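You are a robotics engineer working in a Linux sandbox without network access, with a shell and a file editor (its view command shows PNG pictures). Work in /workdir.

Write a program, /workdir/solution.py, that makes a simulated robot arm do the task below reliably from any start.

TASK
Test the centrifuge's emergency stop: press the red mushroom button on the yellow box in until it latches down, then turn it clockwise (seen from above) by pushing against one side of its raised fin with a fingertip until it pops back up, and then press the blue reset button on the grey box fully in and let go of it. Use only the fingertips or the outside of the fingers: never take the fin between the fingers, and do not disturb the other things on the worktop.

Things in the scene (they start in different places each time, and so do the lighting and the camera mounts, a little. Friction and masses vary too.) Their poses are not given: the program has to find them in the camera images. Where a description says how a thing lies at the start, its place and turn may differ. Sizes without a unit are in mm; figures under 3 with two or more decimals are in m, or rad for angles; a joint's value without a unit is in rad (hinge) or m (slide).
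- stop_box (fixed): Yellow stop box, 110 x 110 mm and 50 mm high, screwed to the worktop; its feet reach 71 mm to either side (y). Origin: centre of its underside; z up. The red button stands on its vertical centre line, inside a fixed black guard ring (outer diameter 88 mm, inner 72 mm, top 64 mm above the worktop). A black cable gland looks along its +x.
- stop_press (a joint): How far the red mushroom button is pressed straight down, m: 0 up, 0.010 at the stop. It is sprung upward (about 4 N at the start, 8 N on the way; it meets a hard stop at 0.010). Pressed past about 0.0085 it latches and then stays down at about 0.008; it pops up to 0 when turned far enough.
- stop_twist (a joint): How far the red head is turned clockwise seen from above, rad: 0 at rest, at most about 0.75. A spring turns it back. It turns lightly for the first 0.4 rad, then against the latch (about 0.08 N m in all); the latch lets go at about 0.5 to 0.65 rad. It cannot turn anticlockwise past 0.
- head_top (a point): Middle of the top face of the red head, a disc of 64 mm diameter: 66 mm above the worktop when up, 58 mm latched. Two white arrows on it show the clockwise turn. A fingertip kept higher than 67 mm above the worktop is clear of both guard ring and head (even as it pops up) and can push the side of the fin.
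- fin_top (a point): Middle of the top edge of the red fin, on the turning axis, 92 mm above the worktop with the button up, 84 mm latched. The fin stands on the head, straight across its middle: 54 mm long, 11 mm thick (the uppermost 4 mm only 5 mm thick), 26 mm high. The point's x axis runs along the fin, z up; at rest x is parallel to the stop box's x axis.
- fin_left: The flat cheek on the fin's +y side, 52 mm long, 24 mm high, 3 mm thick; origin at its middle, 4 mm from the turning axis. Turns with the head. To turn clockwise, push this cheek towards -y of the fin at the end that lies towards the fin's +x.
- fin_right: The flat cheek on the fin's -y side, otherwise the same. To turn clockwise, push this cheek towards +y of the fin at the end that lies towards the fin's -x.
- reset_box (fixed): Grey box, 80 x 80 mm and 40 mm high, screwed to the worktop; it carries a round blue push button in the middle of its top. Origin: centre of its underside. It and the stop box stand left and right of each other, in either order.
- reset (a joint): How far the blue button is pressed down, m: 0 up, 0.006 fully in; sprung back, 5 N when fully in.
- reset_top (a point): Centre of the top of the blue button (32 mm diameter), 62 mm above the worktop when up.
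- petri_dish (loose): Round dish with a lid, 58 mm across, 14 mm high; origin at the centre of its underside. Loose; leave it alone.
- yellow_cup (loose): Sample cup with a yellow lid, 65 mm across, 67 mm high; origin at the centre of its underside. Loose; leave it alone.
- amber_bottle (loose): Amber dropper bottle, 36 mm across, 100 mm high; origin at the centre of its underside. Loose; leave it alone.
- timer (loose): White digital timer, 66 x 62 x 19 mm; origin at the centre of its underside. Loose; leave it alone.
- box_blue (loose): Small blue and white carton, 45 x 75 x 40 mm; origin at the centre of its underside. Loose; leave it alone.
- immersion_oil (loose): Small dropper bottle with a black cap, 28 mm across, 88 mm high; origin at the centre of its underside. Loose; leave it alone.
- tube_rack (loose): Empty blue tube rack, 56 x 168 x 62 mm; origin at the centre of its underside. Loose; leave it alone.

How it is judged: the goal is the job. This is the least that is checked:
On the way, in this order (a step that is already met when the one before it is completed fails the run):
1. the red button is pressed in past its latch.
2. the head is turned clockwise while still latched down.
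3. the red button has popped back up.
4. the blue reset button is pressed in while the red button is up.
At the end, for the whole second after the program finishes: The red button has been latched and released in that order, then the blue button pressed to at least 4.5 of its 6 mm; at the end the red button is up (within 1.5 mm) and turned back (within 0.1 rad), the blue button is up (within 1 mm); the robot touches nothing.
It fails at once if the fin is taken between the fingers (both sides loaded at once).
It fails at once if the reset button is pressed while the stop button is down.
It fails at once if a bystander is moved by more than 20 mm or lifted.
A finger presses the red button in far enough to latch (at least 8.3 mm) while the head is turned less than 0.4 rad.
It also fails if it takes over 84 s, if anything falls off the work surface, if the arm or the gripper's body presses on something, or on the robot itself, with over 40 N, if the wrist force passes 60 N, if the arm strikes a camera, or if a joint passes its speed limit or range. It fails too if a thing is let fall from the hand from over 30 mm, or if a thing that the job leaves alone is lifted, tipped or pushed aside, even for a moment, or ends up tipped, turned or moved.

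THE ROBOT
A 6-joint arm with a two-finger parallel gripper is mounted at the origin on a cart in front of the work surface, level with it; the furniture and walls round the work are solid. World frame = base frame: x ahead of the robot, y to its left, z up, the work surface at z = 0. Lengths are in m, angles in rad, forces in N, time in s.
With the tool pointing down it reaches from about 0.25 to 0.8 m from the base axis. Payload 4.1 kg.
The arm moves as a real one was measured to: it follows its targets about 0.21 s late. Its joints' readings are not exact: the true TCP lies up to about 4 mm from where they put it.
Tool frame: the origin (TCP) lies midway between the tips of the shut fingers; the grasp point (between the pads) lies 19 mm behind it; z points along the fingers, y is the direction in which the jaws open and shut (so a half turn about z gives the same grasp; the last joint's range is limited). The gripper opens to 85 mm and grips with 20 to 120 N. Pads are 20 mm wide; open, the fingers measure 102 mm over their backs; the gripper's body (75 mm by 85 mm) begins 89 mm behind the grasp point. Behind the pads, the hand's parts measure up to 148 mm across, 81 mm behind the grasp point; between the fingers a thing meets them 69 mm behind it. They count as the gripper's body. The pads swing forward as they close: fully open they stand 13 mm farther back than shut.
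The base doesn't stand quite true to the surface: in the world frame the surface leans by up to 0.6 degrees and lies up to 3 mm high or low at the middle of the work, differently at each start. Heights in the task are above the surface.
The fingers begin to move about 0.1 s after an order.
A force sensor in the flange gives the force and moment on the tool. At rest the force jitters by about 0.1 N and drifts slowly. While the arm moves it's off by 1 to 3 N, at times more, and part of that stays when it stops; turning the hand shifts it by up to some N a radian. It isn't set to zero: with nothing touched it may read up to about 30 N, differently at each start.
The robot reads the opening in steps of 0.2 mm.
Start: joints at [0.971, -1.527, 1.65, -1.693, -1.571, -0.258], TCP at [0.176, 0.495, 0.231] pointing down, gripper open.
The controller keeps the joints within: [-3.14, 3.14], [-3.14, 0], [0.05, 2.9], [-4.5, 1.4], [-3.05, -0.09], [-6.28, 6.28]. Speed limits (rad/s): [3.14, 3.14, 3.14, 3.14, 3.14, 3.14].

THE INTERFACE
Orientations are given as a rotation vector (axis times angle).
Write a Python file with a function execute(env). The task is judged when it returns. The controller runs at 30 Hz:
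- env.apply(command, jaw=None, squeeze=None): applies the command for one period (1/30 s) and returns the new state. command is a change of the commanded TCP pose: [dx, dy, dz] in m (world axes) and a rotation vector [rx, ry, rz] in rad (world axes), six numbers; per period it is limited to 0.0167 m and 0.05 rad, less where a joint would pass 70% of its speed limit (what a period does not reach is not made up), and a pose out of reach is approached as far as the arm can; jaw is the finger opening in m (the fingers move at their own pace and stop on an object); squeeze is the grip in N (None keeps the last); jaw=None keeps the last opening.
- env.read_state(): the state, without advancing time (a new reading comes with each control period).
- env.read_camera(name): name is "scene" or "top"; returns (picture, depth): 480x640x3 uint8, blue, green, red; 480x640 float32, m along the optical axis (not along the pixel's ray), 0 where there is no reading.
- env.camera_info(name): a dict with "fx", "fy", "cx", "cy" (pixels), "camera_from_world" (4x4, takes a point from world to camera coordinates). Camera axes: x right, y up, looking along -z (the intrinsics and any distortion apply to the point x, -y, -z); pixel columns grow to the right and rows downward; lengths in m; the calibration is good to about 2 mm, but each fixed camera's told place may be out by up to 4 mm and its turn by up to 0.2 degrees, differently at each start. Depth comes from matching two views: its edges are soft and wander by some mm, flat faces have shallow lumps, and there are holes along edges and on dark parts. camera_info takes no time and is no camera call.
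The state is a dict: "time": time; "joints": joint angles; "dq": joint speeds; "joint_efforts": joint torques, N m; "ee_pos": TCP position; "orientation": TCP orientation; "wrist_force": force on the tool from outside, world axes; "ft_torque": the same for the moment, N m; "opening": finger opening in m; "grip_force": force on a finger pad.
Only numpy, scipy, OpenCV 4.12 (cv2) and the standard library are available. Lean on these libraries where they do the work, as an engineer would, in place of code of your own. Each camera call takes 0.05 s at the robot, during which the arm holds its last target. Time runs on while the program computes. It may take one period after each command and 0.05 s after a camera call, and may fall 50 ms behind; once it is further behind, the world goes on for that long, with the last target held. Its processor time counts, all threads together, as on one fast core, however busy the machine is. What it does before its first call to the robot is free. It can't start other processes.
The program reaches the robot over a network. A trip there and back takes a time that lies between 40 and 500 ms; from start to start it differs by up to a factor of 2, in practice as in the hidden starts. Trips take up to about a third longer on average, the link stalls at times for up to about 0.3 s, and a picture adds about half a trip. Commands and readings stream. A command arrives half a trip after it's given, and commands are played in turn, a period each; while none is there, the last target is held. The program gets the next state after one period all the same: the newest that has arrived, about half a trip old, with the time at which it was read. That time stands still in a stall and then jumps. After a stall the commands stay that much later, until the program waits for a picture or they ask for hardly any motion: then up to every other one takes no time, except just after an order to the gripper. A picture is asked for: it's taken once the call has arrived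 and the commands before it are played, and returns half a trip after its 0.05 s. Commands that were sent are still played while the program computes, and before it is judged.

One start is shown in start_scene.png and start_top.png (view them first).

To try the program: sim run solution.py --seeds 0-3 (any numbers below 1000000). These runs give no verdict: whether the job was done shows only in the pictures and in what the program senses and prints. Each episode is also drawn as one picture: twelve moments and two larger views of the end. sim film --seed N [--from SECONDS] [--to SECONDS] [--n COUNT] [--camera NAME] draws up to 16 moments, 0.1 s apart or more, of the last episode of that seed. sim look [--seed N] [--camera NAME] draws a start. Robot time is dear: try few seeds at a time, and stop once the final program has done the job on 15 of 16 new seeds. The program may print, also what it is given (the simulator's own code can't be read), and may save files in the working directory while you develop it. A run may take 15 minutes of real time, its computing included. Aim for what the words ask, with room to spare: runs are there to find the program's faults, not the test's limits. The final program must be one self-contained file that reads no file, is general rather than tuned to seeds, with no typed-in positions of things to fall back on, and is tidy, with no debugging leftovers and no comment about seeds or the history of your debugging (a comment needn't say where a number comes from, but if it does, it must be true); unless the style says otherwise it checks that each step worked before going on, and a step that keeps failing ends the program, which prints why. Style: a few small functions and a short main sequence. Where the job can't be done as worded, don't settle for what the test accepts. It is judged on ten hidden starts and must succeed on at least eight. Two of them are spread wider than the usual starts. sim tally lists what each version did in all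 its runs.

View /workdir/start_scene.png

View /workdir/start_top.png

```bash
cd /workdir; ls -la; sim --help; sim run --help; sim look --help; nproc; python3 -V
```

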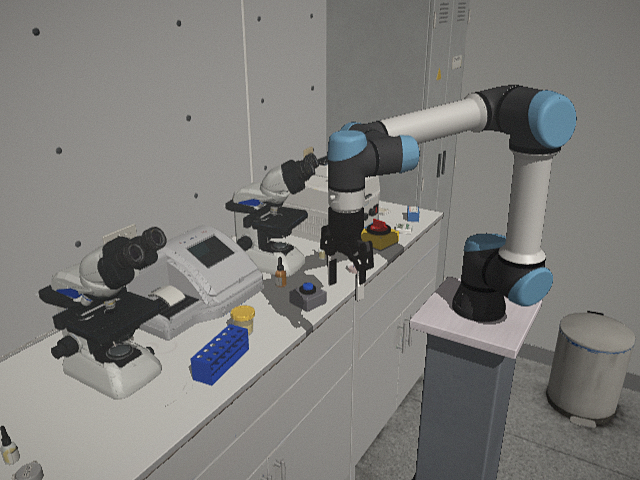

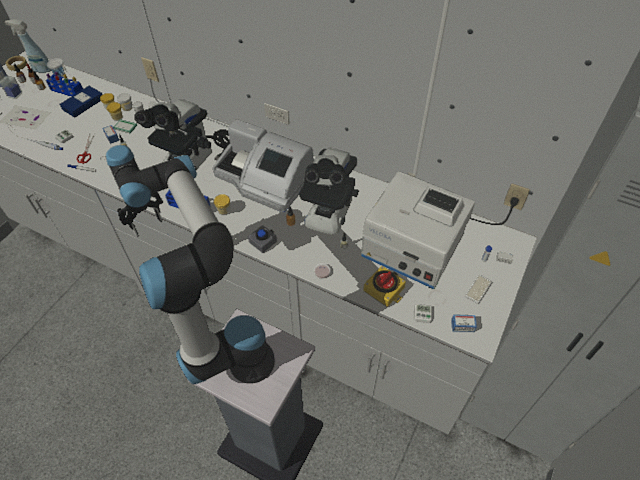

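```text
total 1064
drwxr-xr-x  3 agent agent   4096 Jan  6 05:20 .
drwxr-xr-x 23 root  root    4096 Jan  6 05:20 ..
drwxr-xr-x  2 agent agent   4096 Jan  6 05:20 pics
-rw-r--r--  1 agent agent 517069 Jan  1  1970 start_scene.png
-rw-r--r--  1 agent agent 553751 Jan  1  1970 start_top.png
usage: sim [-h] {run,look,film,tally} ...

positional arguments:
  {run,look,film,tally}

options:
  -h, --help            show this help message and exit
usage: sim run [-h] [--seeds SEEDS] [--film] program

positional arguments:
  program

options:
  -h, --help     show this help message and exit
  --seeds SEEDS
  --film
usage: sim look [-h] [--seed SEED] [--camera CAMERA]

options:
  -h, --help       show this help message and exit
  --seed SEED
  --camera CAMERA
4
Python 3.13.15
```

```bash
cd /workdir; mkdir -p data; cat > grab.py <<'E'
import numpy as np, pickle, os, time
def execute(env):
    d={'state':env.read_state()}
    for c in ('scene','top'):
        d[c]=[env.read_camera(c) for _ in range(4)]
        d[c+'_info']=env.camera_info(c)
    d['s2']=env.read_state()
    n=len(os.listdir('/workdir/data'))
    pickle.dump(d,open(f'/workdir/data/g{n}.pkl','wb'))
    print(n,d['state'],d['s2']['time'],d['top_info'],d['scene_info'])
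E
sim run grab.py --seeds 0-3; ls data pics; sim tally
```

```text
seed 0: ran (3.98 s)
  peaks (forces smoothed over 0.04 s; joint_speed as a share of its limit): {'wrist_N': 0.02, 'joint_speed': 0.0}
  printed:
    1 {'time': 0.0, 'joints': array([ 0.970896, -1.527096,  1.649604, -1.6932  , -1.5708  , -0.258108]), 'dq': array([ 9.57840182e-04, -5.96855806e-04, -2.26283640e-03, -9.08577358e-04,
           -1.81997594e-03,  5.45453919e-05]), 'joint_efforts': array([-8.15710455e-03, -2.50339035e+01, -2.29341976e+01, -2.50988442e+00,
           -2.65779613e-03,  2.50235601e-03]), 'ee_pos': array([0.17596727, 0.49461655, 0.23115472]), 'orientation': array([ 2.56683925e+00,  1.81126760e+00, -1.51563330e-04]), 'wrist_force': array([  3.37159723,   6.07335837, -10.14692156]), 'ft_torque': array([ 0.15042351, -0.19692059, -0.06671948]), 'grip_force': 0.0, 'opening': 0.085466} 2.575 {'fx': 542.90361453055, 'fy': 542.90361453055, 'cx': 318.8378025167844, 'cy': 237.78745588098707, 'camera_from_world': array([[ 4.70309207e-01, -8.82500776e-01, -1.27655380e-03,
            -2.32722785e-01],
           [ 6.91963836e-01,  3.67868231e-01,  6.21175510e-01,
            -4.29278144e-01],
           [-5.47718267e-01, -2.93027891e-01,  7.83670438e-01,
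            -1.79565276e+00],
           [ 0.00000000e+00,  0.00000000e+00,  0.00000000e+00,
             1.00000000e+00]])} {'fx': 567.6927835960822, 'fy': 567.6927835960822, 'cx': 327.58707680188746, 'cy': 247.08940475523892, 'camera_from_world': array([[-0.8688574 , -0.49437387, -0.02610159,  0.42985826],
           [ 0.1811613 , -0.36657112,  0.91258216, -0.16367108],
           [-0.46072486,  0.78817517,  0.40805944, -1.65498387],
           [ 0.        ,  0.        ,  0.        ,  1.        ]])}
seed 1: ran (3.89 s)
  peaks (forces smoothed over 0.04 s; joint_speed as a share of its limit): {'wrist_N': 0.02, 'joint_speed': 0.0}
  printed:
    0 {'time': 0.0, 'joints': array([ 0.970896, -1.527096,  1.649604, -1.6932  , -1.5708  , -0.258096]), 'dq': array([-0.00034678,  0.00038213, -0.00166593, -0.00025811,  0.00250925,
            0.0020318 ]), 'joint_efforts': array([-2.44624472e-01, -2.46492723e+01, -2.29719199e+01, -2.52537216e+00,
           -1.25216533e-03,  5.87087576e-03]), 'ee_pos': array([0.17596727, 0.49461655, 0.23115472]), 'orientation': array([ 2.56685011e+00,  1.81125220e+00, -1.51562955e-04]), 'wrist_force': array([ 0.79202074, -6.07998932, -2.62434758]), 'ft_torque': array([-0.0557459 ,  0.02907018, -0.06637699]), 'grip_force': 0.0, 'opening': 0.085466} 2.4667 {'fx': 542.90361453055, 'fy': 542.90361453055, 'cx': 318.8378025167844, 'cy': 237.78745588098707, 'camera_from_world': array([[ 0.45749472, -0.88904219, -0.01739431, -0.22509516],
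           [ 0.71439045,  0.35583175,  0.60251975, -0.40691415],
           [-0.52947604, -0.28807593,  0.7979144 , -1.80339728],
           [ 0.        ,  0.        ,  0.        ,  1.        ]])} {'fx': 567.6927835960822, 'fy': 567.6927835960822, 'cx': 327.58707680188746, 'cy': 247.08940475523892, 'camera_from_world': array([[-0.85480631, -0.51893476,  0.00359028,  0.47660251],
           [ 0.215434  , -0.34855888,  0.91219236, -0.17392924],
           [-0.4721169 ,  0.78052125,  0.40974653, -1.65673383],
           [ 0.        ,  0.        ,  0.        ,  1.        ]])}
seed 2: ran (5.3 s)
  peaks (forces smoothed over 0.04 s; joint_speed as a share of its limit): {'wrist_N': 0.03, 'joint_speed': 0.0}
  printed:
    3 {'time': 0.0, 'joints': array([ 0.970908, -1.527096,  1.649604, -1.6932  , -1.5708  , -0.258096]), 'dq': array([-0.00038723, -0.00074529,  0.00231625, -0.00022403,  0.00199855,
           -0.00155745]), 'joint_efforts': array([ 4.78721019e-02, -2.51384845e+01, -2.29245338e+01, -2.50602971e+00,
           -8.67217418e-04, -4.47183439e-03]), 'ee_pos': array([0.17596133, 0.49461866, 0.23115472]), 'orientation': array([ 2.56683924e+00,  1.81126760e+00, -1.51562579e-04]), 'wrist_force': array([-0.25572301, -2.07835738, -8.78501178]), 'ft_torque': array([ 0.07405499,  0.12145548, -0.02931296]), 'grip_force': 0.0, 'opening': 0.085466} 3.8583 {'fx': 542.90361453055, 'fy': 542.90361453055, 'cx': 318.8378025167844, 'cy': 237.78745588098707, 'camera_from_world': array([[ 0.45094225, -0.89223941, -0.02366269, -0.22240874],
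           [ 0.70864918,  0.34178497,  0.61725146, -0.42009641],
           [-0.54264853, -0.29511331,  0.78641001, -1.82717462],
           [ 0.        ,  0.        ,  0.        ,  1.        ]])} {'fx': 567.6927835960822, 'fy': 567.6927835960822, 'cx': 327.58707680188746, 'cy': 247.08940475523892, 'camera_from_world': array([[-0.8572073 , -0.51496816, -0.00185509,  0.43735616],
           [ 0.21112476, -0.35471581,  0.91082546, -0.17550956],
           [-0.46970415,  0.78037458,  0.41278751, -1.65414993],
           [ 0.        ,  0.        ,  0.        ,  1.        ]])}
seed 3: ran (4.13 s)
  peaks (forces smoothed over 0.04 s; joint_speed as a share of its limit): {'wrist_N': 0.03, 'joint_speed': 0.0}
  printed:
    2 {'time': 0.0, 'joints': array([ 0.970908, -1.527096,  1.649604, -1.6932  , -1.570788, -0.258096]), 'dq': array([-0.00064528,  0.00120284,  0.00018008,  0.00116324, -0.00043967,
           -0.00076617]), 'joint_efforts': array([ 2.87600793e-01, -2.51975544e+01, -2.29201826e+01, -2.49705063e+00,
            1.73202310e-02, -8.82652092e-04]), 'ee_pos': array([0.17595828, 0.49462075, 0.23115472]), 'orientation': array([ 2.56684843e+00,  1.81127409e+00, -1.58139830e-04]), 'wrist_force': array([2.95485154, 0.1857142 , 0.66189333]), 'ft_torque': array([-0.00163299, -0.03933024, -0.01331934]), 'grip_force': 0.0, 'opening': 0.085466} 2.7083 {'fx': 542.90361453055, 'fy': 542.90361453055, 'cx': 318.8378025167844, 'cy': 237.78745588098707, 'camera_from_world': array([[ 0.47256204, -0.88128524, -0.00463118, -0.2305313 ],
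           [ 0.69338412,  0.36855204,  0.61918322, -0.41200067],
           [-0.5439702 , -0.29581367,  0.78523289, -1.81334086],
           [ 0.        ,  0.        ,  0.        ,  1.        ]])} {'fx': 567.6927835960822, 'fy': 567.6927835960822, 'cx': 327.58707680188746, 'cy': 247.08940475523892, 'camera_from_world': array([[-0.85236771, -0.52282585,  0.01106429,  0.44919774],
           [ 0.21781878, -0.33571794,  0.91643246, -0.19116794],
           [-0.47542009,  0.78354745,  0.40003642, -1.65630475],
           [ 0.        ,  0.        ,  0.        ,  1.        ]])}
4 run
data:
g0.pkl
g1.pkl
g2.pkl
g3.pkl

pics:
version 1, grab.py: 4 runs, on seeds 0-3; peak wrist force 0 N, highest fall 0 mm, largest shift of a thing to be left alone 0 mm
The program as it stands hasn't run.
```

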